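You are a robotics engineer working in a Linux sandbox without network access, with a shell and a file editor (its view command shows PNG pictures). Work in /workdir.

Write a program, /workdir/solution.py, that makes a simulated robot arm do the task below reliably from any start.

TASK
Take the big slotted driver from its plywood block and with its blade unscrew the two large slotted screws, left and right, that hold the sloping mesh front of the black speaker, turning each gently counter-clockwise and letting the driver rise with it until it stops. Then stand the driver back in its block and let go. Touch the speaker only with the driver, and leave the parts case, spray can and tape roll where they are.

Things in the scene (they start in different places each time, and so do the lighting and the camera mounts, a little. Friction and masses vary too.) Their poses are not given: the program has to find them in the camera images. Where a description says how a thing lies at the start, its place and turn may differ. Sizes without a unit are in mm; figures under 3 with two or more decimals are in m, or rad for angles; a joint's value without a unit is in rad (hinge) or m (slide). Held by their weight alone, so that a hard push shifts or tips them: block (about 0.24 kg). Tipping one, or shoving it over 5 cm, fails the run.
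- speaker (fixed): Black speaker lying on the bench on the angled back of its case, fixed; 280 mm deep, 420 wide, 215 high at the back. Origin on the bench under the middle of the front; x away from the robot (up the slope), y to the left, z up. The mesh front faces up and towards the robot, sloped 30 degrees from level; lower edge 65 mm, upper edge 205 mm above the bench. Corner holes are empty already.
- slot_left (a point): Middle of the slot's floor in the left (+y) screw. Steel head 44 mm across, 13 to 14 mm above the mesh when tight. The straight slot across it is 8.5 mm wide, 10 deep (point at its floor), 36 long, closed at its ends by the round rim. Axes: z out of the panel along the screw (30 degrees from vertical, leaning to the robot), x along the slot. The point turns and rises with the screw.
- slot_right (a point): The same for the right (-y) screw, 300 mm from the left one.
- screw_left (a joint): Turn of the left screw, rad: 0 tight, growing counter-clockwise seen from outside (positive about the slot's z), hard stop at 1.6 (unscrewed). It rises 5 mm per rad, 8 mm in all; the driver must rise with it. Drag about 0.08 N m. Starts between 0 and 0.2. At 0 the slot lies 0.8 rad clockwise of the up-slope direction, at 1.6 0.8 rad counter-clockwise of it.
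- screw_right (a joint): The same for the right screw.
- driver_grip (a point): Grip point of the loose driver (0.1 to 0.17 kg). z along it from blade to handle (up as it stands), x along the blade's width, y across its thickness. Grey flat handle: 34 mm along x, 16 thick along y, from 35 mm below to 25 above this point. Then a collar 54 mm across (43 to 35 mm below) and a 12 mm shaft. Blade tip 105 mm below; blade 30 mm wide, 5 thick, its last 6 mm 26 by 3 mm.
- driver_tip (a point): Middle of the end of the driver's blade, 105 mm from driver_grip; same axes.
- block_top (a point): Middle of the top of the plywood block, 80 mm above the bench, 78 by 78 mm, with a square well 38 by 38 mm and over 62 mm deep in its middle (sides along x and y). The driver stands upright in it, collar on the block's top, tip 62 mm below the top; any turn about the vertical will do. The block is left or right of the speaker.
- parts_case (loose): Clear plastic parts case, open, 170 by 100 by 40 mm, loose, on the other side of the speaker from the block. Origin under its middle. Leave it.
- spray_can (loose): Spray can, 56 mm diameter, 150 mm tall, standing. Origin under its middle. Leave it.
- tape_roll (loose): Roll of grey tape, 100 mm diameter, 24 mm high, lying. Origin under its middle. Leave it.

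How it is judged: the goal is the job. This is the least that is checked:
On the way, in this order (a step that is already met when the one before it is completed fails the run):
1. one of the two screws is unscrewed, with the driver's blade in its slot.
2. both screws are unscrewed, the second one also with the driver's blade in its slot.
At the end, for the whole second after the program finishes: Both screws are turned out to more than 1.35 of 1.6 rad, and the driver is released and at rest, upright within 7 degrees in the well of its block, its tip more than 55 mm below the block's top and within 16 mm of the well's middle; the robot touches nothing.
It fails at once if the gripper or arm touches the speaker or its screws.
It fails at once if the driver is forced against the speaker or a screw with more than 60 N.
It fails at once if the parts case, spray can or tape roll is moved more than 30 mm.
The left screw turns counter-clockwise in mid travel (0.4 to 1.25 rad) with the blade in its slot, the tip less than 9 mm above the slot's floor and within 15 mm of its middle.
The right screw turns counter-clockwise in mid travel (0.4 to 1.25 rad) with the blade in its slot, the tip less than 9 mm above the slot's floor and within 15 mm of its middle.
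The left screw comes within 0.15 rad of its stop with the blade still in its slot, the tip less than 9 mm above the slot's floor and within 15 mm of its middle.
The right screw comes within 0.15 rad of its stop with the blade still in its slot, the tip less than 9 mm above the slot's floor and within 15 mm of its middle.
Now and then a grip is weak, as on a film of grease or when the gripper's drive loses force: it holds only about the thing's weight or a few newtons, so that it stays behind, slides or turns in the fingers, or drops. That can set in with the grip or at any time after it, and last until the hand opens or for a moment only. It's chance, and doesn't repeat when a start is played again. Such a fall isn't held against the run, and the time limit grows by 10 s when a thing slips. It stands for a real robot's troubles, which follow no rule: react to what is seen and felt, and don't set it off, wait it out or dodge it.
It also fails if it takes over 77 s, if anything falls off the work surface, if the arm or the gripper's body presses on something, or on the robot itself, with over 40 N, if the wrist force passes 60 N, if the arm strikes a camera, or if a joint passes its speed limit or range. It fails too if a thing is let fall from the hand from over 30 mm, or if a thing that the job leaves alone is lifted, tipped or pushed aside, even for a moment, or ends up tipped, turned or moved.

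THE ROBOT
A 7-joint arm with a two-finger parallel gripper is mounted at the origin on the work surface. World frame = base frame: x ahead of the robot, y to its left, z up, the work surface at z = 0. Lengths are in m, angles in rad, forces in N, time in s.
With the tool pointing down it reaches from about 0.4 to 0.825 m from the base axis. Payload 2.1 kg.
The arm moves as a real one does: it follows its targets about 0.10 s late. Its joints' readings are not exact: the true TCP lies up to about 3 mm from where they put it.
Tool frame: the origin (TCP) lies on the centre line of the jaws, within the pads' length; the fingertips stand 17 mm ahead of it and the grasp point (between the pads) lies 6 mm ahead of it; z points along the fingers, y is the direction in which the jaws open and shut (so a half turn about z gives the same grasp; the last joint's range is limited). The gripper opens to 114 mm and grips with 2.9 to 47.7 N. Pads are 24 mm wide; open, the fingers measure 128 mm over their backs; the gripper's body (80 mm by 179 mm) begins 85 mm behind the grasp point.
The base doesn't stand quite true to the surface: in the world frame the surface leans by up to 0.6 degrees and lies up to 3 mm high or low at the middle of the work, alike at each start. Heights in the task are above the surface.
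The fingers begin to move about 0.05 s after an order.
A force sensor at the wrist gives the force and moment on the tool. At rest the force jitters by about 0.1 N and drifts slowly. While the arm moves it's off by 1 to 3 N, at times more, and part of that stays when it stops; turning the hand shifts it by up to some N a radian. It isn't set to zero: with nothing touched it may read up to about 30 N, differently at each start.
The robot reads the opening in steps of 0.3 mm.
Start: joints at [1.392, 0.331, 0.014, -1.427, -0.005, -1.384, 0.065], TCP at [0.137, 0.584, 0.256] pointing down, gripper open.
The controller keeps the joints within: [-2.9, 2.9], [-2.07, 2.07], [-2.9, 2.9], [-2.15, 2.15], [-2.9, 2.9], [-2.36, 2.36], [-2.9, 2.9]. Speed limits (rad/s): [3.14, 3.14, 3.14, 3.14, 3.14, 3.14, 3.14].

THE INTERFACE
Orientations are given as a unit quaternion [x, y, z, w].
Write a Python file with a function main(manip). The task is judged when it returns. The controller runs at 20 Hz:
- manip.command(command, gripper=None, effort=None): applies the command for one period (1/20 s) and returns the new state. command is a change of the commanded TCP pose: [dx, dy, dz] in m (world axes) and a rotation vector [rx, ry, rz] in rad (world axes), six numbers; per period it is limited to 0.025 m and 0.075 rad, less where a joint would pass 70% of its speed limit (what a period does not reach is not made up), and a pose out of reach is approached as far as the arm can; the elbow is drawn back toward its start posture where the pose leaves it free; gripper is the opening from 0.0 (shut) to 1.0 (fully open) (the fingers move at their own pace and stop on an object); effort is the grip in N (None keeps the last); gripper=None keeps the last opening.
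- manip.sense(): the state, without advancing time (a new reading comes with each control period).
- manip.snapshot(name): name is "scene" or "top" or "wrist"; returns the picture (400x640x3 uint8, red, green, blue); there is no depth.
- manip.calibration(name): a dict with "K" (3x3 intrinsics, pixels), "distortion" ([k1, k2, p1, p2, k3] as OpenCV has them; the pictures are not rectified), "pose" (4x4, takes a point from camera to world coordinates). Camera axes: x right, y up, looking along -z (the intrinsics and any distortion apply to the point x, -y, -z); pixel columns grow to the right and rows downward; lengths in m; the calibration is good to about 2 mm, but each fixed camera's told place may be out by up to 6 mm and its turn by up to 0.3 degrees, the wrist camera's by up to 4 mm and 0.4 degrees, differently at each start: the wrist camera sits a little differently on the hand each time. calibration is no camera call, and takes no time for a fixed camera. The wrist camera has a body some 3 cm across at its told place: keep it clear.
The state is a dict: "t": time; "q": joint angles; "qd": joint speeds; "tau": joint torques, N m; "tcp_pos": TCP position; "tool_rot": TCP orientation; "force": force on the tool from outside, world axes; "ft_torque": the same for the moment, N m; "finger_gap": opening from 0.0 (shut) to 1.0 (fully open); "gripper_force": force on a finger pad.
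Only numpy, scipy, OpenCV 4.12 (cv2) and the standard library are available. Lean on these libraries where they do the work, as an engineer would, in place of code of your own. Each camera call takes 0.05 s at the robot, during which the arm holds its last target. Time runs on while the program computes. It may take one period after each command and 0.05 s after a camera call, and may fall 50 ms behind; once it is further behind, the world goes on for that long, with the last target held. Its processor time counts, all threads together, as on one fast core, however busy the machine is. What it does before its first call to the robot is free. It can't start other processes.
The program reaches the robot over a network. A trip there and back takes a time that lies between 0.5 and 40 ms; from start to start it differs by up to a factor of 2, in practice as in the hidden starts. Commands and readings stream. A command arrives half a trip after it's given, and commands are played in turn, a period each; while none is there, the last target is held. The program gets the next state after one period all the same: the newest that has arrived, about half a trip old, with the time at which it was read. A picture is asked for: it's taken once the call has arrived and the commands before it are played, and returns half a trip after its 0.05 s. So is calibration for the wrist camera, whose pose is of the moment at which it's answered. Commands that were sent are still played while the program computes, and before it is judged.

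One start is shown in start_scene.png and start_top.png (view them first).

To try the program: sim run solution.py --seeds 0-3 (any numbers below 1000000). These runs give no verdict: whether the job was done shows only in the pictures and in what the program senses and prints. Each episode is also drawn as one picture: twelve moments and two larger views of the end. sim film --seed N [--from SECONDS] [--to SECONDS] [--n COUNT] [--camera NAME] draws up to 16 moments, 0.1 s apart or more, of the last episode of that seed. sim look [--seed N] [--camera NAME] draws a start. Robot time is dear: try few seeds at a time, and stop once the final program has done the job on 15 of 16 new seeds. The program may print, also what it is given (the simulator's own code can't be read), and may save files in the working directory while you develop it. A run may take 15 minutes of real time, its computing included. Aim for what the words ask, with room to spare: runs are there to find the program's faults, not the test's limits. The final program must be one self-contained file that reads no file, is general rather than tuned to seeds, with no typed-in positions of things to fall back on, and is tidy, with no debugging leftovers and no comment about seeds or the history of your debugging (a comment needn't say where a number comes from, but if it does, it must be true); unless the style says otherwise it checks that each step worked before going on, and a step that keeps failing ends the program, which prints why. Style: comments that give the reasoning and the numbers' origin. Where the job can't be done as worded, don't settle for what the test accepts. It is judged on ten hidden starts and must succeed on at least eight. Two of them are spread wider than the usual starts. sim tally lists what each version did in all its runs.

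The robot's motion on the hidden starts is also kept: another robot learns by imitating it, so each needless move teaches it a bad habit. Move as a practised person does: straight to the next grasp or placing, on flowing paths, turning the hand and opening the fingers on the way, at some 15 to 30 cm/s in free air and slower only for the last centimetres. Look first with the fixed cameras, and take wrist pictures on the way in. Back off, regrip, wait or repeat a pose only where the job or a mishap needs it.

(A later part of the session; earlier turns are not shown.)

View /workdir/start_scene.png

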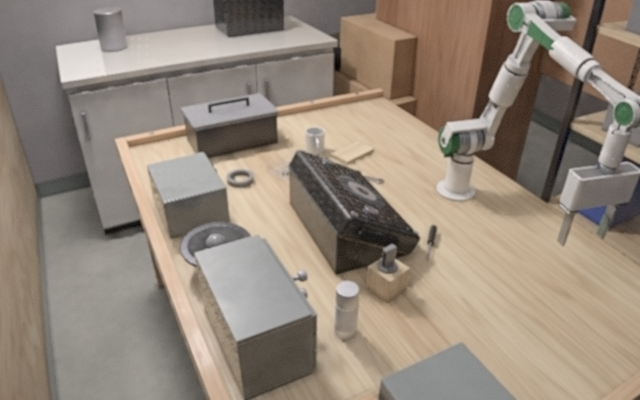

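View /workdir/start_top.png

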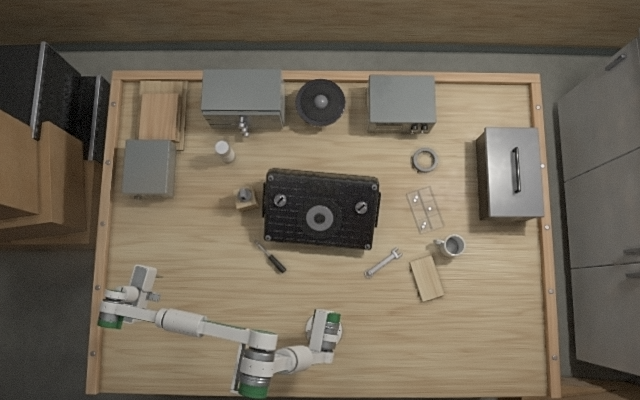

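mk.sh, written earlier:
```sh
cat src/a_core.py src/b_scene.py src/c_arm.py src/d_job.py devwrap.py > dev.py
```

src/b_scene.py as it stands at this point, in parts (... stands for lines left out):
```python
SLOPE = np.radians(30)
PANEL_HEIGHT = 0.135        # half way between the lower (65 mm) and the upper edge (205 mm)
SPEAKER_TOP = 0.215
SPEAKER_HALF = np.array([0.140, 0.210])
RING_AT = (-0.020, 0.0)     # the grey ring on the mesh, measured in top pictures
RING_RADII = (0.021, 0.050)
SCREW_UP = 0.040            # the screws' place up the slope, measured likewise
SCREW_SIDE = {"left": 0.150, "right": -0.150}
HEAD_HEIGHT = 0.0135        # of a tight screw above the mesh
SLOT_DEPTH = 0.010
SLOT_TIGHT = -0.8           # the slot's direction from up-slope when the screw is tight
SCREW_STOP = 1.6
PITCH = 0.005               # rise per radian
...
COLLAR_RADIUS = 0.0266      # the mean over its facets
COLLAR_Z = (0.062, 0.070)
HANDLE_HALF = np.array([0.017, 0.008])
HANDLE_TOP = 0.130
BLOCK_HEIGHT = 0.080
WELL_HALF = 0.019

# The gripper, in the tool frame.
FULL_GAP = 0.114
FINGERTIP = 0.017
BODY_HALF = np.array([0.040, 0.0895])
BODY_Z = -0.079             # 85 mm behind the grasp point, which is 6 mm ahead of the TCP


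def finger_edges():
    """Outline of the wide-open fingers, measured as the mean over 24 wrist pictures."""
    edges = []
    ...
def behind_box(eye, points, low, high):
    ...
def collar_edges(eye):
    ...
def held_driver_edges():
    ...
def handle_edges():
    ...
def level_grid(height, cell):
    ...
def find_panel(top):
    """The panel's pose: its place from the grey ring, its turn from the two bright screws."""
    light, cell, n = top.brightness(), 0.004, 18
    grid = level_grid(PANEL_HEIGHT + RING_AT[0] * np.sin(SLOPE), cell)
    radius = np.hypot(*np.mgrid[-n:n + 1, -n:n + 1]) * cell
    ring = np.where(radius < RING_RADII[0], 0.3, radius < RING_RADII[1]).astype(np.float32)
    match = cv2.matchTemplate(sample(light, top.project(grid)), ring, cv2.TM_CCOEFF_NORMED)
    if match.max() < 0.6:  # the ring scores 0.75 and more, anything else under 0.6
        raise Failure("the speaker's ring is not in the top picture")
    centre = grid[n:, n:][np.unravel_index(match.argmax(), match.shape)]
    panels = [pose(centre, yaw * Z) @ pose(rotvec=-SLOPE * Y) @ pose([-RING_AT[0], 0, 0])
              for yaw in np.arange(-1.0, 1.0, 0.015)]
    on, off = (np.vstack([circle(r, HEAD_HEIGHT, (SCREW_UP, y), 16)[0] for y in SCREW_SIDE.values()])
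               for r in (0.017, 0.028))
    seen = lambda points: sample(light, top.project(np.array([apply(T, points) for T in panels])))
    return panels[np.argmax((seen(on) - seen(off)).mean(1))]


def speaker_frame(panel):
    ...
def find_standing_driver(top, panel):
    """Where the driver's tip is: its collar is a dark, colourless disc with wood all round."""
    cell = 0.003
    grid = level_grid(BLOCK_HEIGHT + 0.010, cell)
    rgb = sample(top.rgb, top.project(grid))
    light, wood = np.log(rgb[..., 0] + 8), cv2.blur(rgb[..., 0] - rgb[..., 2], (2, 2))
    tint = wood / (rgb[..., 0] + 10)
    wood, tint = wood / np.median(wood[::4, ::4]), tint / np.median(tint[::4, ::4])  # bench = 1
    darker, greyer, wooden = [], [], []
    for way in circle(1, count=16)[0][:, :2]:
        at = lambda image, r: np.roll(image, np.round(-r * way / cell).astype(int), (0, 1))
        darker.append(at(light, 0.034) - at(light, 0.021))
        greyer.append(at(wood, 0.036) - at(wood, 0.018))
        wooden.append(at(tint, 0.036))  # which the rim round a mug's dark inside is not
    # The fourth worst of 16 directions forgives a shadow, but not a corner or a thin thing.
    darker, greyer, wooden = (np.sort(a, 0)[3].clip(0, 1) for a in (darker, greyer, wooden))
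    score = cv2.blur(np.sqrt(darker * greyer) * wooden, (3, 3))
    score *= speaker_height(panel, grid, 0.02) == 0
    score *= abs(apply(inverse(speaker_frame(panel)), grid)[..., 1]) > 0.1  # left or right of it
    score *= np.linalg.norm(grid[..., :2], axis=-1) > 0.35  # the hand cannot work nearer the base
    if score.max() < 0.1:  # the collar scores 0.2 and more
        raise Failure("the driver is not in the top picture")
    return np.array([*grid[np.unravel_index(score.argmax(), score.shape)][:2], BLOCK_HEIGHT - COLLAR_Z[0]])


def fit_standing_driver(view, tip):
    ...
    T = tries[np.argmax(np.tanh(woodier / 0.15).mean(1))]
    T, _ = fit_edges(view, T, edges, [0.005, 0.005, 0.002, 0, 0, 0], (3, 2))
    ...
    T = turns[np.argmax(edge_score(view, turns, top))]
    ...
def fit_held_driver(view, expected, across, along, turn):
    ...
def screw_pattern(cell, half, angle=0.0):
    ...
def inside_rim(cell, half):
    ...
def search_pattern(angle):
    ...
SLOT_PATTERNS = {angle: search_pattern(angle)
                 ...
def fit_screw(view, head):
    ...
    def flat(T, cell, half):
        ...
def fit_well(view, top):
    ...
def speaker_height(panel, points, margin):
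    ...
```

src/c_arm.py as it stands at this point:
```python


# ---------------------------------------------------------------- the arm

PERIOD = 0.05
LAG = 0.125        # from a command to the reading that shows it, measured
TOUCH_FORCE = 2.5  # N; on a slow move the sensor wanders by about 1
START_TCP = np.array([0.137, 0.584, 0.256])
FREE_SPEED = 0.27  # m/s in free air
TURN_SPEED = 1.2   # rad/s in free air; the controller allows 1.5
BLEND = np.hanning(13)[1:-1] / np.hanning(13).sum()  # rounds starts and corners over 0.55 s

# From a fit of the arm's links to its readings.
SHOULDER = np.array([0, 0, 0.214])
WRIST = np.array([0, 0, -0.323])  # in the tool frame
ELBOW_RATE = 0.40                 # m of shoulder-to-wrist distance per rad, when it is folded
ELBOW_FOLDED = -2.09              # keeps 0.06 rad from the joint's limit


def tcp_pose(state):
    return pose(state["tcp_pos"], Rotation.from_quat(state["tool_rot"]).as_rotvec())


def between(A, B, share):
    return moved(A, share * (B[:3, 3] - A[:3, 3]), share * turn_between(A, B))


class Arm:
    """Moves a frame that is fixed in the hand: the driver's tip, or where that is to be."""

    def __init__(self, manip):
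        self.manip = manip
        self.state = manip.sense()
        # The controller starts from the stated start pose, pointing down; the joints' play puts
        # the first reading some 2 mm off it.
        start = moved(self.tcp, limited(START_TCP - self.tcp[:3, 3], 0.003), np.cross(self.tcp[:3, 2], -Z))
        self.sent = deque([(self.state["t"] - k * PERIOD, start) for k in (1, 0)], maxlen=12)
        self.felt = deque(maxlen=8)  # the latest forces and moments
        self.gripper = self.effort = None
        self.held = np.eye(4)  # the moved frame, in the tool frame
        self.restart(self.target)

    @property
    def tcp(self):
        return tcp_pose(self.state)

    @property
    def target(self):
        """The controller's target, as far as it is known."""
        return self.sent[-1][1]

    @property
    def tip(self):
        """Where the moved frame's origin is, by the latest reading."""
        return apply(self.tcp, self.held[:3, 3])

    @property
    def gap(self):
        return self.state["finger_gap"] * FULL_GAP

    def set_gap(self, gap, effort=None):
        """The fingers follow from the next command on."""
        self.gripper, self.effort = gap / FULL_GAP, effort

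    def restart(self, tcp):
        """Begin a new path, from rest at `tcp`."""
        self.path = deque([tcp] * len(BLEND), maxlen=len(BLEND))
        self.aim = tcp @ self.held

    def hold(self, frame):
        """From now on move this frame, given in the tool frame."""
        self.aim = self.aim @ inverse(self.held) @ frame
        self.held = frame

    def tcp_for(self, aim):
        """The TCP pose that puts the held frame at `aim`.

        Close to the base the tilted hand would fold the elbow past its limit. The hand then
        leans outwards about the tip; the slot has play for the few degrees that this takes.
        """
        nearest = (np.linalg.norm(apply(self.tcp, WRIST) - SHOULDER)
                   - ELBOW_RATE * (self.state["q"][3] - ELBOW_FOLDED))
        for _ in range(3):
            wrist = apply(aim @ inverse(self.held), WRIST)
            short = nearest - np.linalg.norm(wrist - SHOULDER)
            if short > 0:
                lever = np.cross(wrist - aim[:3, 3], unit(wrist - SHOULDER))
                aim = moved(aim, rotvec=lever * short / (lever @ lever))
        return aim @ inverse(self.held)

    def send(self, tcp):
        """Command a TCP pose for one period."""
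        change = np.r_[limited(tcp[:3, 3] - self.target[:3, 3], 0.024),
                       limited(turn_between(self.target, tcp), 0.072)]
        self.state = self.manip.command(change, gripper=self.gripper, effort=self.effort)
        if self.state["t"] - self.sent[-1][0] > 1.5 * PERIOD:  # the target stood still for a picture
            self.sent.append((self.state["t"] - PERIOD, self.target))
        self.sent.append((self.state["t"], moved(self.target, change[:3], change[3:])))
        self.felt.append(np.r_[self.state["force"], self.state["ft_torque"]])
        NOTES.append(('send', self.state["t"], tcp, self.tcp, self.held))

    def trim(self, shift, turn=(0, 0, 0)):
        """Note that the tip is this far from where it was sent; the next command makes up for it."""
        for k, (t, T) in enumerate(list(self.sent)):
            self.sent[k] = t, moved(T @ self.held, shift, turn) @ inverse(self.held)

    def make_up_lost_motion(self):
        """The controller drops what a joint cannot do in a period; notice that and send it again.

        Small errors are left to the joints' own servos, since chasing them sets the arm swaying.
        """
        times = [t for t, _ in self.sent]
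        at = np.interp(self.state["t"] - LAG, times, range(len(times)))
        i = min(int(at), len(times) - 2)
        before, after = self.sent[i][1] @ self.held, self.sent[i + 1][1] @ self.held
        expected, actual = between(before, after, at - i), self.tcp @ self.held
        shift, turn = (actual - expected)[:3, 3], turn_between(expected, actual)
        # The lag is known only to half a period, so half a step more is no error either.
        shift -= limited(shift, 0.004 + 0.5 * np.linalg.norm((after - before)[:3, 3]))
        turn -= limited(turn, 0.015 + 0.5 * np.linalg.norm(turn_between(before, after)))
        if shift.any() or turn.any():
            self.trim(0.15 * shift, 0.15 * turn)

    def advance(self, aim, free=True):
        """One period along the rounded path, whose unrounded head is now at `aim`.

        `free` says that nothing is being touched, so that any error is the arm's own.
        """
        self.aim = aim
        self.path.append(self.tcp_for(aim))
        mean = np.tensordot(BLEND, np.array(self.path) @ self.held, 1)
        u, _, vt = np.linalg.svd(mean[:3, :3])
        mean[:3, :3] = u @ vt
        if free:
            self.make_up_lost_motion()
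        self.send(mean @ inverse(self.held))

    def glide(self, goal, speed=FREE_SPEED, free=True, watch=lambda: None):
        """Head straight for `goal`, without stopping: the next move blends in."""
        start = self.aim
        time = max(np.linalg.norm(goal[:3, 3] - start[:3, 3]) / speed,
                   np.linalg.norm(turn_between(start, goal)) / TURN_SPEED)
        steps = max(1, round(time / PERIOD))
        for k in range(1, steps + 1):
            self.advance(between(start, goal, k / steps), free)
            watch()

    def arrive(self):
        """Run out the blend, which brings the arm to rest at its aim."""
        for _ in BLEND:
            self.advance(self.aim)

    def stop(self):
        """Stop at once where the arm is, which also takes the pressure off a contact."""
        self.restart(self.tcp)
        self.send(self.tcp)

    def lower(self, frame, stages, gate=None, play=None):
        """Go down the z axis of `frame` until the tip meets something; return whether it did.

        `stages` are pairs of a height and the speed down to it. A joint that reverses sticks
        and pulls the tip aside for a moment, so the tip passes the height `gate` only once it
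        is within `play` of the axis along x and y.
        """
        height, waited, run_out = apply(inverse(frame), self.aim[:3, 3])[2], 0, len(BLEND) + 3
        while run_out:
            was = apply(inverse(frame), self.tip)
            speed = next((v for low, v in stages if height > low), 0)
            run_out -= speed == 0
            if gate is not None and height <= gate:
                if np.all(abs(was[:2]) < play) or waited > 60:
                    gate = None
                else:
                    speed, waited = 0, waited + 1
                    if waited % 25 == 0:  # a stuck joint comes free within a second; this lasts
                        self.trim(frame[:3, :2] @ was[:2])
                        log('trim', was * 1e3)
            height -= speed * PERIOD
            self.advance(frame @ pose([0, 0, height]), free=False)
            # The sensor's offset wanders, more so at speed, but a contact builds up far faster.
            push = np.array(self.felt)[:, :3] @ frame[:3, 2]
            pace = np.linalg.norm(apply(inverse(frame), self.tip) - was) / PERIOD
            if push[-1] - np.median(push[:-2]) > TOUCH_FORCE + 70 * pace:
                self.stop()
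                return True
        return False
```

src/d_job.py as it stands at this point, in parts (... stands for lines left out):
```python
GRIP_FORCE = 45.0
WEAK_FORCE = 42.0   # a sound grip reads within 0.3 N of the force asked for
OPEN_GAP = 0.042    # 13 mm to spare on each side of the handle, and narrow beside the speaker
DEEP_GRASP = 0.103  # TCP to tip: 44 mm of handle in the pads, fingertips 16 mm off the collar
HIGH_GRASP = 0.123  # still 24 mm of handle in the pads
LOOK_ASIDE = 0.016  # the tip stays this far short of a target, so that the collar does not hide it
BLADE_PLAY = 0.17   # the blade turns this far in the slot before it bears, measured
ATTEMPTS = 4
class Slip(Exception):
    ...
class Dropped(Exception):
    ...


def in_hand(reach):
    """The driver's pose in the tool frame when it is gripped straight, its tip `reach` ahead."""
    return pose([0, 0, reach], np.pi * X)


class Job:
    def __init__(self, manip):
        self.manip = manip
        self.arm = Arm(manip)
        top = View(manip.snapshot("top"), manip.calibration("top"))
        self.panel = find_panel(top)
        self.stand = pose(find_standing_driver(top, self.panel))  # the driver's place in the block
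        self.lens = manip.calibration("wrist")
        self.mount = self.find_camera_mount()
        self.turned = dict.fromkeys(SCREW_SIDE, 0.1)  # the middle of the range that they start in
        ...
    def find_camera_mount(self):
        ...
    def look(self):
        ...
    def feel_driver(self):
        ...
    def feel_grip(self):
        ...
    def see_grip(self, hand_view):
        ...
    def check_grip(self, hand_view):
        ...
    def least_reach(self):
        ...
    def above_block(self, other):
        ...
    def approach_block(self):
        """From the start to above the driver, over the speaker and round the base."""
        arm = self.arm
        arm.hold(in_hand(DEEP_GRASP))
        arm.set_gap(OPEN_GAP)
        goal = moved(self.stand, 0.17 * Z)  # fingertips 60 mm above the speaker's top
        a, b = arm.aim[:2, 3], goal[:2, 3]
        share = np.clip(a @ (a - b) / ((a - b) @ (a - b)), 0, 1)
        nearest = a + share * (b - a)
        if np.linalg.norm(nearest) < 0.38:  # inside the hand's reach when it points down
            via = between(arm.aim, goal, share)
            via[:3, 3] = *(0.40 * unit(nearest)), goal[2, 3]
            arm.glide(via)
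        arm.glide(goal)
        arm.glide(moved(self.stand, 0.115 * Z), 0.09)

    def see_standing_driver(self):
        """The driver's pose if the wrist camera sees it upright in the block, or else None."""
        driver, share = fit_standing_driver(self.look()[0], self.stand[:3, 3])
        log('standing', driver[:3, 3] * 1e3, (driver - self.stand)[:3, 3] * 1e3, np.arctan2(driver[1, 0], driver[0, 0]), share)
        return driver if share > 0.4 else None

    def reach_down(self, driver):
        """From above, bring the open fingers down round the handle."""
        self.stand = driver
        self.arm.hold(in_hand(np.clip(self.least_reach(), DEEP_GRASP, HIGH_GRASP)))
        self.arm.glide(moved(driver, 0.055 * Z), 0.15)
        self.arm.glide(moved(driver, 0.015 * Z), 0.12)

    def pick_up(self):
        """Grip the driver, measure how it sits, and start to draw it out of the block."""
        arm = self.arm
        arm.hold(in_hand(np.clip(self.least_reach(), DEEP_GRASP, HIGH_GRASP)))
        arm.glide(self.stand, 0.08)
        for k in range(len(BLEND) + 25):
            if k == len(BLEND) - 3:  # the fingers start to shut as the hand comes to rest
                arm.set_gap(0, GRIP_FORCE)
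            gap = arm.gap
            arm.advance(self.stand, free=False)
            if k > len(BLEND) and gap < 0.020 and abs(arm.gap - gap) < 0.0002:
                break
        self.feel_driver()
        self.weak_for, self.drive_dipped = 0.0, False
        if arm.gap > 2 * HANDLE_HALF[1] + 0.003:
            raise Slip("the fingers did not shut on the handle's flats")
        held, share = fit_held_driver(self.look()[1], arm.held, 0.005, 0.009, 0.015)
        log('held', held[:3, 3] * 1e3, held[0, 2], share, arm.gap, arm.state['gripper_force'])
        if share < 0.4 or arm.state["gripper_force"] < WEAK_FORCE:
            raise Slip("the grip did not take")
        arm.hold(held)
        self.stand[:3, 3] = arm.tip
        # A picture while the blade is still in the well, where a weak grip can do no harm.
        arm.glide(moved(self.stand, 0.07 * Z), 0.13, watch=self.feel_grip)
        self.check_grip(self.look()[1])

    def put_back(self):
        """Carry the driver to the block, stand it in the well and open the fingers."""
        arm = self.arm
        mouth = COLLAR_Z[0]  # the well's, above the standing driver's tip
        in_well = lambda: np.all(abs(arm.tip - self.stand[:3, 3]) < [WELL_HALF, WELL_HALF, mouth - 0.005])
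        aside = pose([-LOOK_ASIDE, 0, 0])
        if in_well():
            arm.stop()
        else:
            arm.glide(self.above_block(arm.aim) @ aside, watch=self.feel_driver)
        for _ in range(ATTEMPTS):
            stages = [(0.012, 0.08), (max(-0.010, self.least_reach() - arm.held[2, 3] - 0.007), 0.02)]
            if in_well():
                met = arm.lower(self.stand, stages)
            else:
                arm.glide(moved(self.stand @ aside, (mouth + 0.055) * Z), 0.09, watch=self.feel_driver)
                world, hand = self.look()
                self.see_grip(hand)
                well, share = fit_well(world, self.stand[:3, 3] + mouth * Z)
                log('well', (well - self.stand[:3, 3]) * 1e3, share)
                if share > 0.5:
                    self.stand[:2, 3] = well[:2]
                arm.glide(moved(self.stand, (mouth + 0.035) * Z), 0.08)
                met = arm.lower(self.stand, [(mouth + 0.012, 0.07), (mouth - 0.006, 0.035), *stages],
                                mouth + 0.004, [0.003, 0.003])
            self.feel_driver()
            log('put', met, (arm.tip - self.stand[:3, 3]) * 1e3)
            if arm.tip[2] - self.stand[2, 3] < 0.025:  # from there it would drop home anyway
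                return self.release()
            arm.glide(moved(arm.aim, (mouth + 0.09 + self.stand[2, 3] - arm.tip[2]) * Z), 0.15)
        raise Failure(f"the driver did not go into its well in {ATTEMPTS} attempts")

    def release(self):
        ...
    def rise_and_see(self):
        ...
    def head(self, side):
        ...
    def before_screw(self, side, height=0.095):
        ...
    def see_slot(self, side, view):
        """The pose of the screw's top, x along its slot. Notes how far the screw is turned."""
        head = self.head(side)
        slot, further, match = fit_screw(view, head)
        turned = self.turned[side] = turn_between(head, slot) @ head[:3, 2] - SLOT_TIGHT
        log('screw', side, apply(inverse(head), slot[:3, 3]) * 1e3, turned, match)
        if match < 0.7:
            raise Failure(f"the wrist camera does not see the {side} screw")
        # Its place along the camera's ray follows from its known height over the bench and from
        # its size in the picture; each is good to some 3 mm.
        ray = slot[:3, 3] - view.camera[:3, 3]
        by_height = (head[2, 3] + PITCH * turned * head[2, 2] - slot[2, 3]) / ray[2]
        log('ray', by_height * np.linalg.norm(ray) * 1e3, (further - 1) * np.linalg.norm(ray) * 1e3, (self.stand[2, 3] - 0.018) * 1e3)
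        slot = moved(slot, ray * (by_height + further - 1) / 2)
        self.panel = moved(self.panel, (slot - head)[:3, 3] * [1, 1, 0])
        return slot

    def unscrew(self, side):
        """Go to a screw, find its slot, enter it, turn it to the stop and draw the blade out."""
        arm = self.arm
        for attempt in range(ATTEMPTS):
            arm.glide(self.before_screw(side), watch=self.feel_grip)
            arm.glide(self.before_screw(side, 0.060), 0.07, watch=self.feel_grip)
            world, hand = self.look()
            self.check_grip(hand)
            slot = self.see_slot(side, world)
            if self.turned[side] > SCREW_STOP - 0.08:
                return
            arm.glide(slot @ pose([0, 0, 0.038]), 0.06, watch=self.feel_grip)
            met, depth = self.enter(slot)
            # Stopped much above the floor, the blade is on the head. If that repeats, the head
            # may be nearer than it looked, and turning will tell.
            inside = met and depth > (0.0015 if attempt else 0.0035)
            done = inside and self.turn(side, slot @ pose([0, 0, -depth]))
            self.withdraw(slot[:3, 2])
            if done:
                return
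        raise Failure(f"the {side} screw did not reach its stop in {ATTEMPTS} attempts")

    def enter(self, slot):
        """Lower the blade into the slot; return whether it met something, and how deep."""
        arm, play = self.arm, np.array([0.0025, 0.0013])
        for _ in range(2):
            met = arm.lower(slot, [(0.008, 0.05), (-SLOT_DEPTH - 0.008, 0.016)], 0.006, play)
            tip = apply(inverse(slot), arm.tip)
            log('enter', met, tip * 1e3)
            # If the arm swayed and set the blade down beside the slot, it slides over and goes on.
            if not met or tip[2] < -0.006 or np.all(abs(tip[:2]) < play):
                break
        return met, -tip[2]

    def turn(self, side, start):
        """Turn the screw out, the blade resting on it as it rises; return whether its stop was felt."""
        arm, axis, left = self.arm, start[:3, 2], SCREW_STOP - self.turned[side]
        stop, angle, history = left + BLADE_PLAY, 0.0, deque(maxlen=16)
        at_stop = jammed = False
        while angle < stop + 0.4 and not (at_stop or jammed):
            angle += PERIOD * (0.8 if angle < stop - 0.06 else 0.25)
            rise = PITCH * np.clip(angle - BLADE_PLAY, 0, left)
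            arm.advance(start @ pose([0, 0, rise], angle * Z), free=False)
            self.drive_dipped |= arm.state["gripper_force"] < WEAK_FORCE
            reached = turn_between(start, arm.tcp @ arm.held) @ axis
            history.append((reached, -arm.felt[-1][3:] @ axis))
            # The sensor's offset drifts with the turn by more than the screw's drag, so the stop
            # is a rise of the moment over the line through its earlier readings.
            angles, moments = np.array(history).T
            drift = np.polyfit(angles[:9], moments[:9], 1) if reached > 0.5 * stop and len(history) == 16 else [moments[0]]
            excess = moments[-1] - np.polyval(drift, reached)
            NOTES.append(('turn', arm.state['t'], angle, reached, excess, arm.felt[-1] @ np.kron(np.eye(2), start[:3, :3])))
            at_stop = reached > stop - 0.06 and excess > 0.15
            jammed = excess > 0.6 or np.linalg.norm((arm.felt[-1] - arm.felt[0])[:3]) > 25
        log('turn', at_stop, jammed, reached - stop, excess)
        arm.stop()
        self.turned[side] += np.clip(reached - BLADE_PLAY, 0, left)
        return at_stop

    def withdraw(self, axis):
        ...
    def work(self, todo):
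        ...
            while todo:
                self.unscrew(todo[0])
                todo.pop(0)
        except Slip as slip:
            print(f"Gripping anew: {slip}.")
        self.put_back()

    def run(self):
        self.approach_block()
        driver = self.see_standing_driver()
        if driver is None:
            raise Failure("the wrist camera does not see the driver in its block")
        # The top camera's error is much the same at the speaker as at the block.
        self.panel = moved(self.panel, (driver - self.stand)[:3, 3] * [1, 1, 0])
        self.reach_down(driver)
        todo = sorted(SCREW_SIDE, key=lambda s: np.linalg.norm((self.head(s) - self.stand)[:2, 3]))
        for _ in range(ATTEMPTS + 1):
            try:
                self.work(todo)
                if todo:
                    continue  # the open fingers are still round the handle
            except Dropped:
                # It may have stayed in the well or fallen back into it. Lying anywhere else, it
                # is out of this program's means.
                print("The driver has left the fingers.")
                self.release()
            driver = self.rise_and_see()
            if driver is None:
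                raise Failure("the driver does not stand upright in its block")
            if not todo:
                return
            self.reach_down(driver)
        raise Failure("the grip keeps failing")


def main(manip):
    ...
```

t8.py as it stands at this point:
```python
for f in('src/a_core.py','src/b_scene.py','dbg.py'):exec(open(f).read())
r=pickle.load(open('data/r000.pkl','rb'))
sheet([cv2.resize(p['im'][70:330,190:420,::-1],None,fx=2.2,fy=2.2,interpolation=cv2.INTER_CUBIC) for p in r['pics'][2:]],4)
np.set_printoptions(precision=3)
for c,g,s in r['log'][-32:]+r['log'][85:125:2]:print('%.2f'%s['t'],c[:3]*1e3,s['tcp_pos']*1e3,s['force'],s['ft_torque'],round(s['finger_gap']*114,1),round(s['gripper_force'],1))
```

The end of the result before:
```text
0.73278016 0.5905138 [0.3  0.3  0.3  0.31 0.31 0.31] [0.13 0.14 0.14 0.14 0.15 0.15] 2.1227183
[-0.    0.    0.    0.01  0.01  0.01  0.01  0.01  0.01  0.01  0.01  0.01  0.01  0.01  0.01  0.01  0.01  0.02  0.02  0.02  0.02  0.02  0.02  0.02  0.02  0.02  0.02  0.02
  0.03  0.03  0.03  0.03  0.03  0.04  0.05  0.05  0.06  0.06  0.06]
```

```bash
cd /workdir; cat > build.py <<'E'
import re
s=''.join(open(f'src/{n}.py').read() for n in('a_core','b_scene','c_arm','d_job'))
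s=re.sub(r"^ *(log|NOTES\.append)\(.*\n","",s,flags=re.M)
def sub(a,b):
    global s
    assert s.count(a)==1,(a,s.count(a));s=s.replace(a,b)
s='''"""Unscrew the speaker's two slotted screws with the big driver, and stand it back in its block.

The top camera finds the speaker and the driver to a centimetre or two. The slot leaves the blade
under 3 mm to each side, so the last step to everything is taken from a wrist picture on the way
in. That picture shows the driver in the fingers beside its target, and the errors of the arm and
of the camera's mount largely cancel between the two. Depth, which a picture gives poorly, and the
screw's stop are felt with the wrist sensor.

A weak grip shows in the pad force or in the wrist picture. The driver is then stood in its block
and gripped anew, and the work goes on with the screws that are left.
"""
'''+s
sub("the ring scores 0.75 and more, anything else under 0.6","measured: the ring scores over 0.7, anything else under 0.6")
sub("# the collar scores 0.2 and more","# half of the least that the collar was measured to score")
sub("TURN_SPEED = 1.2   # rad/s in free air; the controller allows 1.5","TURN_SPEED = 1.1   # rad/s in free air; with the base's swing the last joint stays under its 2.2")
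sub("-SLOT_DEPTH - 0.008","-SLOT_DEPTH - 0.012")
sub('''        arm, play = self.arm, np.array([0.0025, 0.0013])
''','''        arm = self.arm
        play = np.array([0.0025, 0.0013])  # half of what the blade's end has along and across the slot
''')
sub('''            met = arm.lower(slot, [(0.008, 0.05)''','''            # The arm gives 4 N/mm and takes some 0.2 s to stop, so 16 mm/s meets the floor with 13 N.
            met = arm.lower(slot, [(0.008, 0.05)''')
sub('''            at_stop = reached > stop - 0.06 and excess > 0.15
''','''            # Free turning was measured to stray from that line by up to 0.06 N m.
            at_stop = reached > stop - 0.06 and excess > 0.15
''')
sub('''            drift = np.polyfit(angles[:9], moments[:9], 1) if reached > 0.5 * stop and len(history) == 16 else [moments[0]]
''','''            steady = reached > 0.5 * stop and len(history) == history.maxlen
            drift = np.polyfit(angles[:9], moments[:9], 1) if steady else [moments[0]]
''')
sub('''            angle += PERIOD * (0.8 if angle < stop - 0.06 else 0.25)
''','''            angle += PERIOD * (0.8 if angle < stop - 0.06 else 0.25)  # rad/s; it creeps up to the stop
''')
sub('''        if match < 0.7:
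''','''        if match < 0.7:  # a screw was measured to match at over 0.9
''')
sub('''            if self.turned[side] > SCREW_STOP - 0.08:
                return
''','''            if self.turned[side] > SCREW_STOP - 0.08:  # an earlier attempt got there without feeling it
                return
''')
sub('''            if done:
                return
''','''            if done:
                return
            print(f"The {side} screw is not at its stop yet; looking again.")
''')
sub('''        return driver if share > 0.4 else None''','''        return driver if share > 0.4 else None  # a true fit was measured to find 0.6 and more''')
sub('''        """Carry the driver to the block, stand it in the well and open the fingers."""
''','''        """Carry the driver to the block, stand it in the well and open the fingers.

        The block may have been nudged and the driver may have slid, so both are seen again.
        """
''')
sub('''            stages = [(0.012, 0.08), (max(''','''            # Down until the collar meets the block, but never with the gripper's body on the speaker.
            stages = [(0.012, 0.08), (max(''')
sub('''    def run(self):
''','''    def run(self):
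        """The whole job, the nearer screw first."""
''')
sub('''class Job:
''','''class Job:
    """The steps of the job, and what is known of the scene."""

''')
sub('''        """From above, bring the open fingers down round the handle."""
''','''        """From above, bring the open fingers down round the handle, slowing as they near it."""
''')
open('solution.py','w').write(s)
E
python3 build.py; python3 -c "
import ast,re
s=open('solution.py').read();t=ast.parse(s)
names=[n.name for n in ast.walk(t) if isinstance(n,(ast.FunctionDef,ast.ClassDef))]+[x.id for n in t.body if isinstance(n,ast.Assign) for x in ast.walk(n.targets[0]) if isinstance(x,ast.Name)]
print([n for n in names if len(re.findall(r'\b'+n+r'\b',s))<2]);print(max(map(len,s.splitlines())),len(s.splitlines()))"; grep -n -i -e 'log(' -e NOTES -e seed solution.py; sed -n '/^# -* the job/,$p' solution.py
```

```text
['main', 'FINGERTIP']
115 1042
109:        return cv2.log(cv2.transform(self.rgb, np.full((1, 3), 1 / 3)) + 12)
347:    light, wood = np.log(rgb[..., 0] + 8), cv2.blur(rgb[..., 0] - rgb[..., 2], (2, 2))
912:        """The pose of the screw's top, x along its slot. Notes how far the screw is turned."""
# ---------------------------------------------------------------- the job

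GRIP_FORCE = 45.0
WEAK_FORCE = 42.0   # a sound grip reads within 0.3 N of the force asked for
OPEN_GAP = 0.042    # 13 mm to spare on each side of the handle, and narrow beside the speaker
DEEP_GRASP = 0.103  # TCP to tip: 44 mm of handle in the pads, fingertips 16 mm off the collar
HIGH_GRASP = 0.123  # still 24 mm of handle in the pads
LOOK_ASIDE = 0.016  # the tip stays this far short of a target, so that the collar does not hide it
BLADE_PLAY = 0.17   # the blade turns this far in the slot before it bears, measured
ATTEMPTS = 4


class Slip(Exception):
    """The grip cannot be trusted any more, but the driver is still between the fingers."""


class Dropped(Exception):
    """The driver is not between the fingers."""


def in_hand(reach):
    """The driver's pose in the tool frame when it is gripped straight, its tip `reach` ahead."""
    return pose([0, 0, reach], np.pi * X)


class Job:
    """The steps of the job, and what is known of the scene."""

    def __init__(self, manip):
        self.manip = manip
        self.arm = Arm(manip)
        top = View(manip.snapshot("top"), manip.calibration("top"))
        self.panel = find_panel(top)
        self.stand = pose(find_standing_driver(top, self.panel))  # the driver's place in the block
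        self.lens = manip.calibration("wrist")
        self.mount = self.find_camera_mount()
        self.turned = dict.fromkeys(SCREW_SIDE, 0.1)  # the middle of the range that they start in
        self.weak_for = 0.0        # how long the pad force has been low
        self.drive_dipped = False  # whether it was low since the driver was last seen

    # ------------------------------------------------------------ looking and feeling

    def find_camera_mount(self):
        """How the wrist camera really sits on the hand, from where it sees the open fingers."""
        told = inverse(tcp_pose(self.manip.sense())) @ self.lens["pose"]
        view, edges, hand = View(self.manip.snapshot("wrist"), self.lens, told), finger_edges(), np.eye(4)
        hand, share = fit_edges(view, hand, edges, [0.003] * 3 + [0.002] * 3, (6, 4, 2.5, 1.5, 1.5),
                                best_shift(view, hand, edges, 12))
        return inverse(hand) @ told if share > 0.4 else told

    def look(self):
        """A wrist picture, as a view in the world frame and as one in the tool frame."""
        before = self.manip.sense()
        image = self.manip.snapshot("wrist")
        after = self.manip.sense()
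        # The picture is taken one period before the state that comes with it.
        share = 1 - PERIOD / max(after["t"] - before["t"], PERIOD)
        tcp = between(tcp_pose(before), tcp_pose(after), share)
        return View(image, self.lens, tcp @ self.mount), View(image, self.lens, self.mount)

    def feel_driver(self):
        if self.arm.gap < HANDLE_HALF[1]:
            raise Dropped

    def feel_grip(self):
        """To be called every period while the driver is carried to a screw."""
        self.feel_driver()
        weak = self.arm.state["gripper_force"] < WEAK_FORCE
        self.weak_for = self.weak_for + PERIOD if weak else 0.0
        self.drive_dipped |= weak
        if self.weak_for > 0.5:
            raise Slip("the gripper has lost its force")

    def see_grip(self, hand_view):
        """Update the driver's pose in the fingers from a picture; return whether it has slipped."""
        self.feel_driver()
        held, points = self.arm.held, held_driver_edges()[:, :3]
        change = lambda T: np.linalg.norm(hand_view.project(apply(T, points))
                                          - hand_view.project(apply(held, points)), axis=1).mean()
        seen, share = fit_held_driver(hand_view, held, 0.003, 0.003, 0.03)
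        if share < 0.5 or change(seen) > 2.5:  # pixels; the light alone makes up to 2.4
            seen, share = max((seen, share), fit_held_driver(hand_view, held, 0.006, 0.015, 0.15),
                              key=lambda fit: fit[1])
        if share < 0.5:
            seen, share = max((seen, share), fit_held_driver(hand_view, in_hand(0.115), 0.008, 0.03, 0.6),
                              key=lambda fit: fit[1])
        slipped = change(seen) > 3.0 or share < 0.4
        if share >= 0.4:
            self.arm.hold(seen if slipped else between(held, seen, 0.5))
        return slipped

    def check_grip(self, hand_view):
        """Raise Slip unless the grip is fit for work.

        A small slip during a dip of the drive's force that is over does no harm once the new
        pose is known. One without a felt cause means grease, which only a new grip gets rid of.
        """
        slipped, held = self.see_grip(hand_view), self.arm.held
        explained, self.drive_dipped = self.drive_dipped, False
        if self.arm.state["gripper_force"] < WEAK_FORCE:
            raise Slip("the gripper has lost its force")
        if slipped and not (explained and abs(held[0, 2]) < 0.15 and held[2, 3] < HIGH_GRASP + 0.005):
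            raise Slip("the driver has moved in the fingers")

    # ------------------------------------------------------------ the block

    def least_reach(self):
        """The least distance from TCP to tip at which the gripper's body clears the speaker."""
        under = apply(self.stand, lattice(*(np.linspace(-h, h, 5) for h in BODY_HALF), 0))
        return speaker_height(self.panel, under, 0.012).max() + 0.010 - self.stand[2, 3] + BODY_Z

    def above_block(self, other):
        """The lowest point over the block from which the tip's straight way to `other` is free."""
        for height in np.arange(0.18, 0.30, 0.01):  # 0.18 clears the spray can by 30 mm
            over = moved(self.stand, (height - self.stand[2, 3]) * Z)
            way = np.linspace(over[:3, 3], other[:3, 3], 20)
            if np.all(way[:, 2] > speaker_height(self.panel, way, 0.035) + 0.025):
                break
        return over

    def approach_block(self):
        """From the start to above the driver, over the speaker and round the base."""
        arm = self.arm
        arm.hold(in_hand(DEEP_GRASP))
        arm.set_gap(OPEN_GAP)
        goal = moved(self.stand, 0.17 * Z)  # fingertips 60 mm above the speaker's top
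        a, b = arm.aim[:2, 3], goal[:2, 3]
        share = np.clip(a @ (a - b) / ((a - b) @ (a - b)), 0, 1)
        nearest = a + share * (b - a)
        if np.linalg.norm(nearest) < 0.38:  # inside the hand's reach when it points down
            via = between(arm.aim, goal, share)
            via[:3, 3] = *(0.40 * unit(nearest)), goal[2, 3]
            arm.glide(via)
        arm.glide(goal)
        arm.glide(moved(self.stand, 0.115 * Z), 0.09)

    def see_standing_driver(self):
        """The driver's pose if the wrist camera sees it upright in the block, or else None."""
        driver, share = fit_standing_driver(self.look()[0], self.stand[:3, 3])
        return driver if share > 0.4 else None  # a true fit was measured to find 0.6 and more

    def reach_down(self, driver):
        """From above, bring the open fingers down round the handle, slowing as they near it."""
        self.stand = driver
        self.arm.hold(in_hand(np.clip(self.least_reach(), DEEP_GRASP, HIGH_GRASP)))
        self.arm.glide(moved(driver, 0.055 * Z), 0.15)
        self.arm.glide(moved(driver, 0.015 * Z), 0.12)

    def pick_up(self):
        """Grip the driver, measure how it sits, and start to draw it out of the block."""
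        arm = self.arm
        arm.hold(in_hand(np.clip(self.least_reach(), DEEP_GRASP, HIGH_GRASP)))
        arm.glide(self.stand, 0.08)
        for k in range(len(BLEND) + 25):
            if k == len(BLEND) - 3:  # the fingers start to shut as the hand comes to rest
                arm.set_gap(0, GRIP_FORCE)
            gap = arm.gap
            arm.advance(self.stand, free=False)
            if k > len(BLEND) and gap < 0.020 and abs(arm.gap - gap) < 0.0002:
                break
        self.feel_driver()
        self.weak_for, self.drive_dipped = 0.0, False
        if arm.gap > 2 * HANDLE_HALF[1] + 0.003:
            raise Slip("the fingers did not shut on the handle's flats")
        held, share = fit_held_driver(self.look()[1], arm.held, 0.005, 0.009, 0.015)
        if share < 0.4 or arm.state["gripper_force"] < WEAK_FORCE:
            raise Slip("the grip did not take")
        arm.hold(held)
        self.stand[:3, 3] = arm.tip
        # A picture while the blade is still in the well, where a weak grip can do no harm.
        arm.glide(moved(self.stand, 0.07 * Z), 0.13, watch=self.feel_grip)
        self.check_grip(self.look()[1])

    def put_back(self):
        """Carry the driver to the block, stand it in the well and open the fingers.

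        The block may have been nudged and the driver may have slid, so both are seen again.
        """
        arm = self.arm
        mouth = COLLAR_Z[0]  # the well's, above the standing driver's tip
        in_well = lambda: np.all(abs(arm.tip - self.stand[:3, 3]) < [WELL_HALF, WELL_HALF, mouth - 0.005])
        aside = pose([-LOOK_ASIDE, 0, 0])
        if in_well():
            arm.stop()
        else:
            arm.glide(self.above_block(arm.aim) @ aside, watch=self.feel_driver)
        for _ in range(ATTEMPTS):
            # Down until the collar meets the block, but never with the gripper's body on the speaker.
            stages = [(0.012, 0.08), (max(-0.010, self.least_reach() - arm.held[2, 3] - 0.007), 0.02)]
            if in_well():
                met = arm.lower(self.stand, stages)
            else:
                arm.glide(moved(self.stand @ aside, (mouth + 0.055) * Z), 0.09, watch=self.feel_driver)
                world, hand = self.look()
                self.see_grip(hand)
                well, share = fit_well(world, self.stand[:3, 3] + mouth * Z)
                if share > 0.5:
                    self.stand[:2, 3] = well[:2]
                arm.glide(moved(self.stand, (mouth + 0.035) * Z), 0.08)
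                met = arm.lower(self.stand, [(mouth + 0.012, 0.07), (mouth - 0.006, 0.035), *stages],
                                mouth + 0.004, [0.003, 0.003])
            self.feel_driver()
            if arm.tip[2] - self.stand[2, 3] < 0.025:  # from there it would drop home anyway
                return self.release()
            arm.glide(moved(arm.aim, (mouth + 0.09 + self.stand[2, 3] - arm.tip[2]) * Z), 0.15)
        raise Failure(f"the driver did not go into its well in {ATTEMPTS} attempts")

    def release(self):
        self.arm.set_gap(OPEN_GAP)
        for _ in range(20):
            self.arm.advance(self.arm.aim, free=False)
            if self.arm.gap > 0.022:
                return
        raise Failure("the fingers do not open")

    def rise_and_see(self):
        """Lift the open hand off the driver, and see whether that stands in its block."""
        arm = self.arm
        arm.glide(moved(arm.aim, 0.04 * Z), 0.15)
        arm.hold(in_hand(DEEP_GRASP))
        if np.linalg.norm((arm.aim - self.stand)[:2, 3]) > 0.03:  # the driver was lost on the way
            arm.glide(self.above_block(arm.aim))
        arm.glide(moved(self.stand, 0.095 * Z), 0.15)
        arm.arrive()
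        return self.see_standing_driver()

    # ------------------------------------------------------------ the screws

    def head(self, side):
        """The top of a tight screw, x up the slope."""
        return self.panel @ pose([SCREW_UP, SCREW_SIDE[side], HEAD_HEIGHT])

    def before_screw(self, side, height=0.095):
        """On the way in to a screw, the blade turned as its slot will about be."""
        return self.head(side) @ pose(rotvec=(SLOT_TIGHT + self.turned[side]) * Z) @ pose([-LOOK_ASIDE, 0, height])

    def see_slot(self, side, view):
        """The pose of the screw's top, x along its slot. Notes how far the screw is turned."""
        head = self.head(side)
        slot, further, match = fit_screw(view, head)
        turned = self.turned[side] = turn_between(head, slot) @ head[:3, 2] - SLOT_TIGHT
        if match < 0.7:  # a screw was measured to match at over 0.9
            raise Failure(f"the wrist camera does not see the {side} screw")
        # Its place along the camera's ray follows from its known height over the bench and from
        # its size in the picture; each is good to some 3 mm.
        ray = slot[:3, 3] - view.camera[:3, 3]
        by_height = (head[2, 3] + PITCH * turned * head[2, 2] - slot[2, 3]) / ray[2]
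        slot = moved(slot, ray * (by_height + further - 1) / 2)
        self.panel = moved(self.panel, (slot - head)[:3, 3] * [1, 1, 0])
        return slot

    def unscrew(self, side):
        """Go to a screw, find its slot, enter it, turn it to the stop and draw the blade out."""
        arm = self.arm
        for attempt in range(ATTEMPTS):
            arm.glide(self.before_screw(side), watch=self.feel_grip)
            arm.glide(self.before_screw(side, 0.060), 0.07, watch=self.feel_grip)
            world, hand = self.look()
            self.check_grip(hand)
            slot = self.see_slot(side, world)
            if self.turned[side] > SCREW_STOP - 0.08:  # an earlier attempt got there without feeling it
                return
            arm.glide(slot @ pose([0, 0, 0.038]), 0.06, watch=self.feel_grip)
            met, depth = self.enter(slot)
            # Stopped much above the floor, the blade is on the head. If that repeats, the head
            # may be nearer than it looked, and turning will tell.
            inside = met and depth > (0.0015 if attempt else 0.0035)
            done = inside and self.turn(side, slot @ pose([0, 0, -depth]))
            self.withdraw(slot[:3, 2])
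            if done:
                return
            print(f"The {side} screw is not at its stop yet; looking again.")
        raise Failure(f"the {side} screw did not reach its stop in {ATTEMPTS} attempts")

    def enter(self, slot):
        """Lower the blade into the slot; return whether it met something, and how deep."""
        arm = self.arm
        play = np.array([0.0025, 0.0013])  # half of what the blade's end has along and across the slot
        for _ in range(2):
            # The arm gives 4 N/mm and takes some 0.2 s to stop, so 16 mm/s meets the floor with 13 N.
            met = arm.lower(slot, [(0.008, 0.05), (-SLOT_DEPTH - 0.012, 0.016)], 0.006, play)
            tip = apply(inverse(slot), arm.tip)
            # If the arm swayed and set the blade down beside the slot, it slides over and goes on.
            if not met or tip[2] < -0.006 or np.all(abs(tip[:2]) < play):
                break
        return met, -tip[2]

    def turn(self, side, start):
        """Turn the screw out, the blade resting on it as it rises; return whether its stop was felt."""
        arm, axis, left = self.arm, start[:3, 2], SCREW_STOP - self.turned[side]
        stop, angle, history = left + BLADE_PLAY, 0.0, deque(maxlen=16)
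        at_stop = jammed = False
        while angle < stop + 0.4 and not (at_stop or jammed):
            angle += PERIOD * (0.8 if angle < stop - 0.06 else 0.25)  # rad/s; it creeps up to the stop
            rise = PITCH * np.clip(angle - BLADE_PLAY, 0, left)
            arm.advance(start @ pose([0, 0, rise], angle * Z), free=False)
            self.drive_dipped |= arm.state["gripper_force"] < WEAK_FORCE
            reached = turn_between(start, arm.tcp @ arm.held) @ axis
            history.append((reached, -arm.felt[-1][3:] @ axis))
            # The sensor's offset drifts with the turn by more than the screw's drag, so the stop
            # is a rise of the moment over the line through its earlier readings.
            angles, moments = np.array(history).T
            steady = reached > 0.5 * stop and len(history) == history.maxlen
            drift = np.polyfit(angles[:9], moments[:9], 1) if steady else [moments[0]]
            excess = moments[-1] - np.polyval(drift, reached)
            # Free turning was measured to stray from that line by up to 0.06 N m.
            at_stop = reached > stop - 0.06 and excess > 0.15
            jammed = excess > 0.6 or np.linalg.norm((arm.felt[-1] - arm.felt[0])[:3]) > 25
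        arm.stop()
        self.turned[side] += np.clip(reached - BLADE_PLAY, 0, left)
        return at_stop

    def withdraw(self, axis):
        """Ease the blade off the slot's sides and draw it straight out."""
        arm = self.arm
        arm.glide(moved(arm.aim, 0.003 * axis, -0.3 * BLADE_PLAY * axis), 0.03, free=False)
        arm.glide(moved(arm.aim, 0.02 * axis), 0.06, free=False)
        arm.glide(moved(arm.aim, 0.02 * axis), 0.15, free=False)

    # ------------------------------------------------------------ all of it

    def work(self, todo):
        """With one grip, unscrew the screws in `todo`, striking each off, and put the driver back."""
        try:
            self.pick_up()
            self.arm.glide(self.above_block(self.before_screw(todo[0])), watch=self.feel_grip)
            while todo:
                self.unscrew(todo[0])
                todo.pop(0)
        except Slip as slip:
            print(f"Gripping anew: {slip}.")
        self.put_back()

    def run(self):
        """The whole job, the nearer screw first."""
        self.approach_block()
        driver = self.see_standing_driver()
        if driver is None:
            raise Failure("the wrist camera does not see the driver in its block")
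        # The top camera's error is much the same at the speaker as at the block.
        self.panel = moved(self.panel, (driver - self.stand)[:3, 3] * [1, 1, 0])
        self.reach_down(driver)
        todo = sorted(SCREW_SIDE, key=lambda s: np.linalg.norm((self.head(s) - self.stand)[:2, 3]))
        for _ in range(ATTEMPTS + 1):
            try:
                self.work(todo)
                if todo:
                    continue  # the open fingers are still round the handle
            except Dropped:
                # It may have stayed in the well or fallen back into it. Lying anywhere else, it
                # is out of this program's means.
                print("The driver has left the fingers.")
                self.release()
            driver = self.rise_and_see()
            if driver is None:
                raise Failure("the driver does not stand upright in its block")
            if not todo:
                return
            self.reach_down(driver)
        raise Failure("the grip keeps failing")


def main(manip):
    try:
        Job(manip).run()
        print("Both screws are at their stops, and the driver stands in its block.")
    except Failure as failure:
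        print(f"Stopped: {failure}.")
```

```bash
cd /workdir; python3 - <<'E'
def sub(f,a,b):
    s=open(f).read();assert s.count(a)==1,(f,a,s.count(a));open(f,'w').write(s.replace(a,b))
f='src/c_arm.py'
s=open(f).read();i=s.index('        Close to the base the tilted');j=s.index('    def send(')
s=s[:i]+'''        Close to the base the tilted hand would fold the elbow past its limit. The hand then
        leans outwards about the tip, for which the slot has play. It never leans by more than
        it is tilted, so it stays upright at the block.
        """
        nearest = (np.linalg.norm(apply(self.tcp, WRIST) - SHOULDER)
                   - ELBOW_RATE * (self.state["q"][3] - ELBOW_FOLDED))
        leaned = aim
        for _ in range(3):
            wrist = apply(leaned @ inverse(self.held), WRIST)
            short = nearest - np.linalg.norm(wrist - SHOULDER)
            if short > 0:
                lever = np.cross(wrist - aim[:3, 3], unit(wrist - SHOULDER))
                leaned = moved(leaned, rotvec=lever * short / (lever @ lever))
        tilt = np.linalg.norm(aim[:2, 2])
        return moved(aim, rotvec=limited(turn_between(aim, leaned), tilt)) @ inverse(self.held)

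'''+s[j:]
open(f,'w').write(s)
sub('src/b_scene.py','FINGERTIP = 0.017\n','')
f='src/d_job.py'
sub(f,"met = arm.lower(self.stand, stages)","arm.lower(self.stand, stages)")
sub(f,'''met = arm.lower(self.stand, [(mouth + 0.012, 0.07), (mouth - 0.006, 0.035), *stages],
                                mouth''','''arm.lower(self.stand, [(mouth + 0.012, 0.07), (mouth - 0.006, 0.035), *stages],
                          mouth''')
sub(f,"log('put', met, ","log('put', ")
sub(f,'''    def feel_driver(self):
''','''    def feel_driver(self):
        """Empty fingers shut to less than half of the handle's thickness."""
''')
sub(f,'''    def release(self):
''','''    def release(self):
        """Open the fingers, and wait until they are 3 mm clear of the handle."""
''')
E
sh mk.sh; python3 build.py; python3 t26.py | head -8; sim run solution.py --seeds 100-107
```

```text
0.38 0 -0.4 1 q4 -2.14 q7 -0.57 2.18 qd [0.52 0.76 0.89 0.84 0.8  0.49 1.28] lean [ 1.  1. 15. 15.]
0.38 0 -0.4 -1 q4 -2.14 q7 -1.26 1.95 qd [1.04 0.93 0.91 0.82 0.69 0.58 1.83] lean [19. 17.  7.  3.]
0.38 0 0.4 1 q4 -2.11 q7 -2.10 1.02 qd [0.58 1.06 0.87 1.1  0.43 0.62 1.5 ] lean [17. 16.  0.  0.]
0.38 0 0.4 -1 q4 -2.13 q7 -2.13 0.62 qd [0.75 0.76 0.58 0.81 0.39 0.49 1.65] lean [ 0.  0. 22. 19.]
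0.42 0 -0.4 1 q4 -2.13 q7 -0.52 2.11 qd [0.46 0.68 0.83 0.76 0.8  0.49 1.27] lean [ 0.  0. 12. 12.]
0.42 0 -0.4 -1 q4 -2.14 q7 -1.26 1.97 qd [0.94 0.87 0.84 0.78 0.57 0.58 1.81] lean [15. 13.  2.  0.]
0.42 0 0.4 1 q4 -2.11 q7 -2.10 0.96 qd [0.53 1.02 0.76 1.06 0.51 0.63 1.53] lean [13. 12.  0.  0.]
0.42 0 0.4 -1 q4 -2.12 q7 -2.11 0.57 qd [0.75 0.71 0.56 0.79 0.43 0.49 1.64] lean [ 0.  0. 17. 15.]
seed 100: ran (29.76 s, 0.07 s of it while the program computed)
  peaks (forces smoothed over 0.04 s; joint_speed as a share of its limit): {'wrist_N': 15.84, 'joint_speed': 0.43}
  printed:
    Both screws are at their stops, and the driver stands in its block.
seed 101: ran (36.89 s, 0.07 s of it while the program computed)
  peaks (forces smoothed over 0.04 s; joint_speed as a share of its limit): {'wrist_N': 14.27, 'joint_speed': 0.52}
  printed:
    The right screw is not at its stop yet; looking again.
    Both screws are at their stops, and the driver stands in its block.
seed 102: ran (31.36 s, 0.11 s of it while the program computed)
  peaks (forces smoothed over 0.04 s; joint_speed as a share of its limit): {'wrist_N': 11.15, 'joint_speed': 0.55}
  printed:
    Both screws are at their stops, and the driver stands in its block.
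seed 103: ran (30.78 s, 0.16 s of it while the program computed)
  peaks (forces smoothed over 0.04 s; joint_speed as a share of its limit): {'wrist_N': 14.33, 'joint_speed': 0.51}
  printed:
    Both screws are at their stops, and the driver stands in its block.
seed 104: ran (28.65 s, 0.12 s of it while the program computed)
  peaks (forces smoothed over 0.04 s; joint_speed as a share of its limit): {'wrist_N': 13.18, 'joint_speed': 0.51}
  printed:
    Both screws are at their stops, and the driver stands in its block.
seed 105: ran (30.81 s, 0.05 s of it while the program computed)
  peaks (forces smoothed over 0.04 s; joint_speed as a share of its limit): {'wrist_N': 11.13, 'joint_speed': 0.54}
  printed:
    Both screws are at their stops, and the driver stands in its block.
seed 106: ran (29.87 s, 0.05 s of it while the program computed)
  peaks (forces smoothed over 0.04 s; joint_speed as a share of its limit): {'wrist_N': 15.74, 'joint_speed': 0.5}
  printed:
    Both screws are at their stops, and the driver stands in its block.
seed 107: ran (32.36 s, 0.59 s of it while the program computed)
  peaks (forces smoothed over 0.04 s; joint_speed as a share of its limit): {'wrist_N': 14.06, 'joint_speed': 0.59}
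  printed:
    Both screws are at their stops, and the driver stands in its block.
seed 100 drawn, picture: /workdir/pics/film_82_100.png
seed 101 drawn, picture: /workdir/pics/film_82_101.png
seed 102 drawn, picture: /workdir/pics/film_82_102.png
seed 103 drawn, picture: /workdir/pics/film_82_103.png
seed 104 drawn, picture: /workdir/pics/film_82_104.png
seed 105 drawn, picture: /workdir/pics/film_82_105.png
seed 106 drawn, picture: /workdir/pics/film_82_106.png
seed 107 drawn, picture: /workdir/pics/film_82_107.png
8 run
```

View /workdir/pics/film_82_101.png

```bash
cd /workdir; sim film --seed 101 --from 14 --to 26 --n 16 --camera wrist
```

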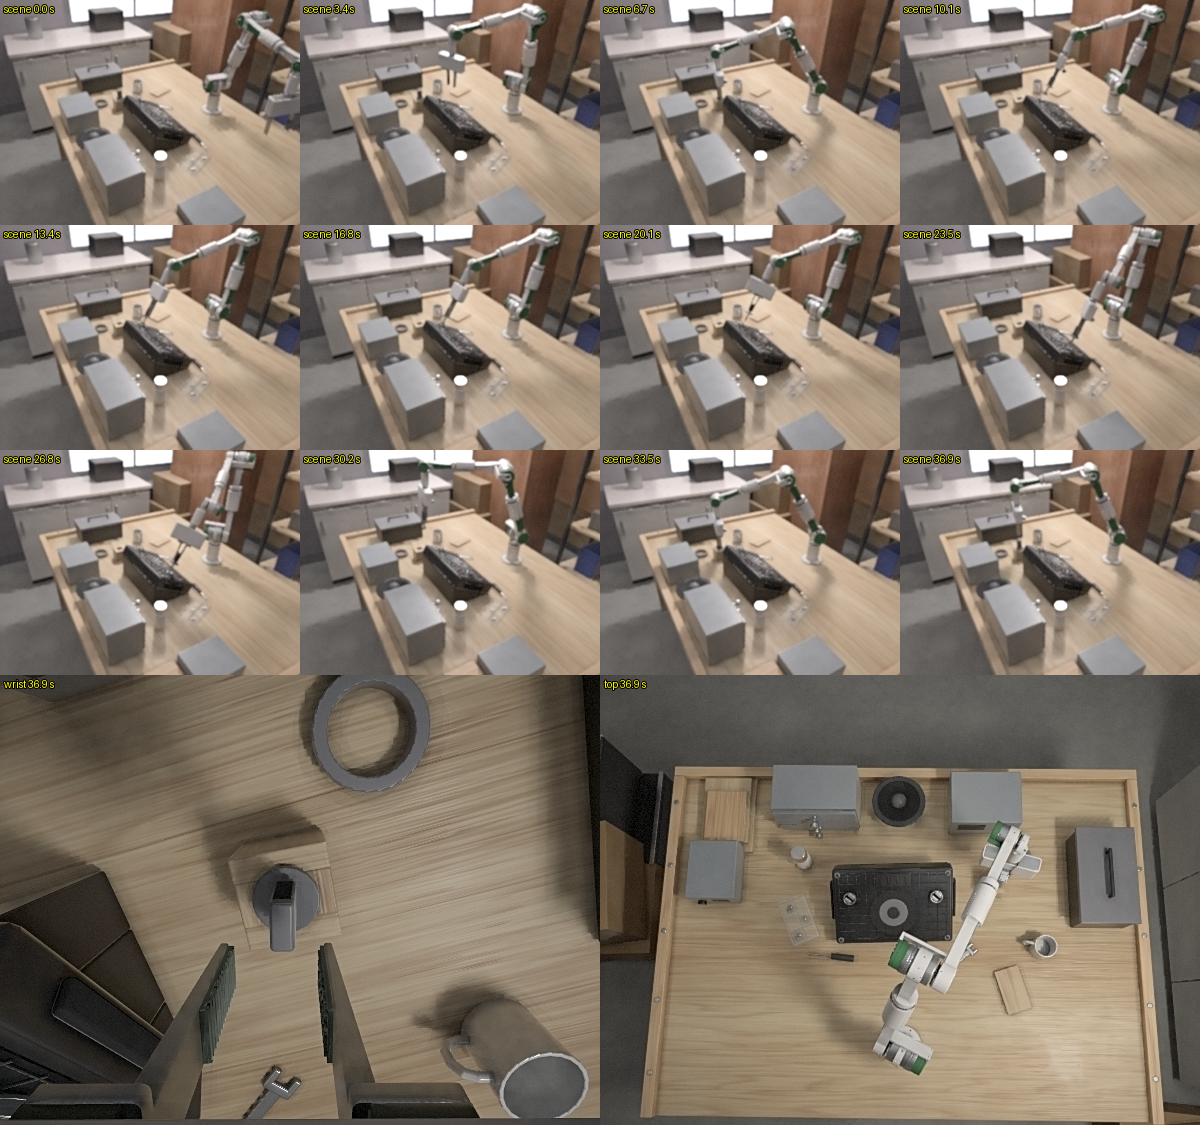

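```text
picture: /workdir/pics/part_2_101.png
```

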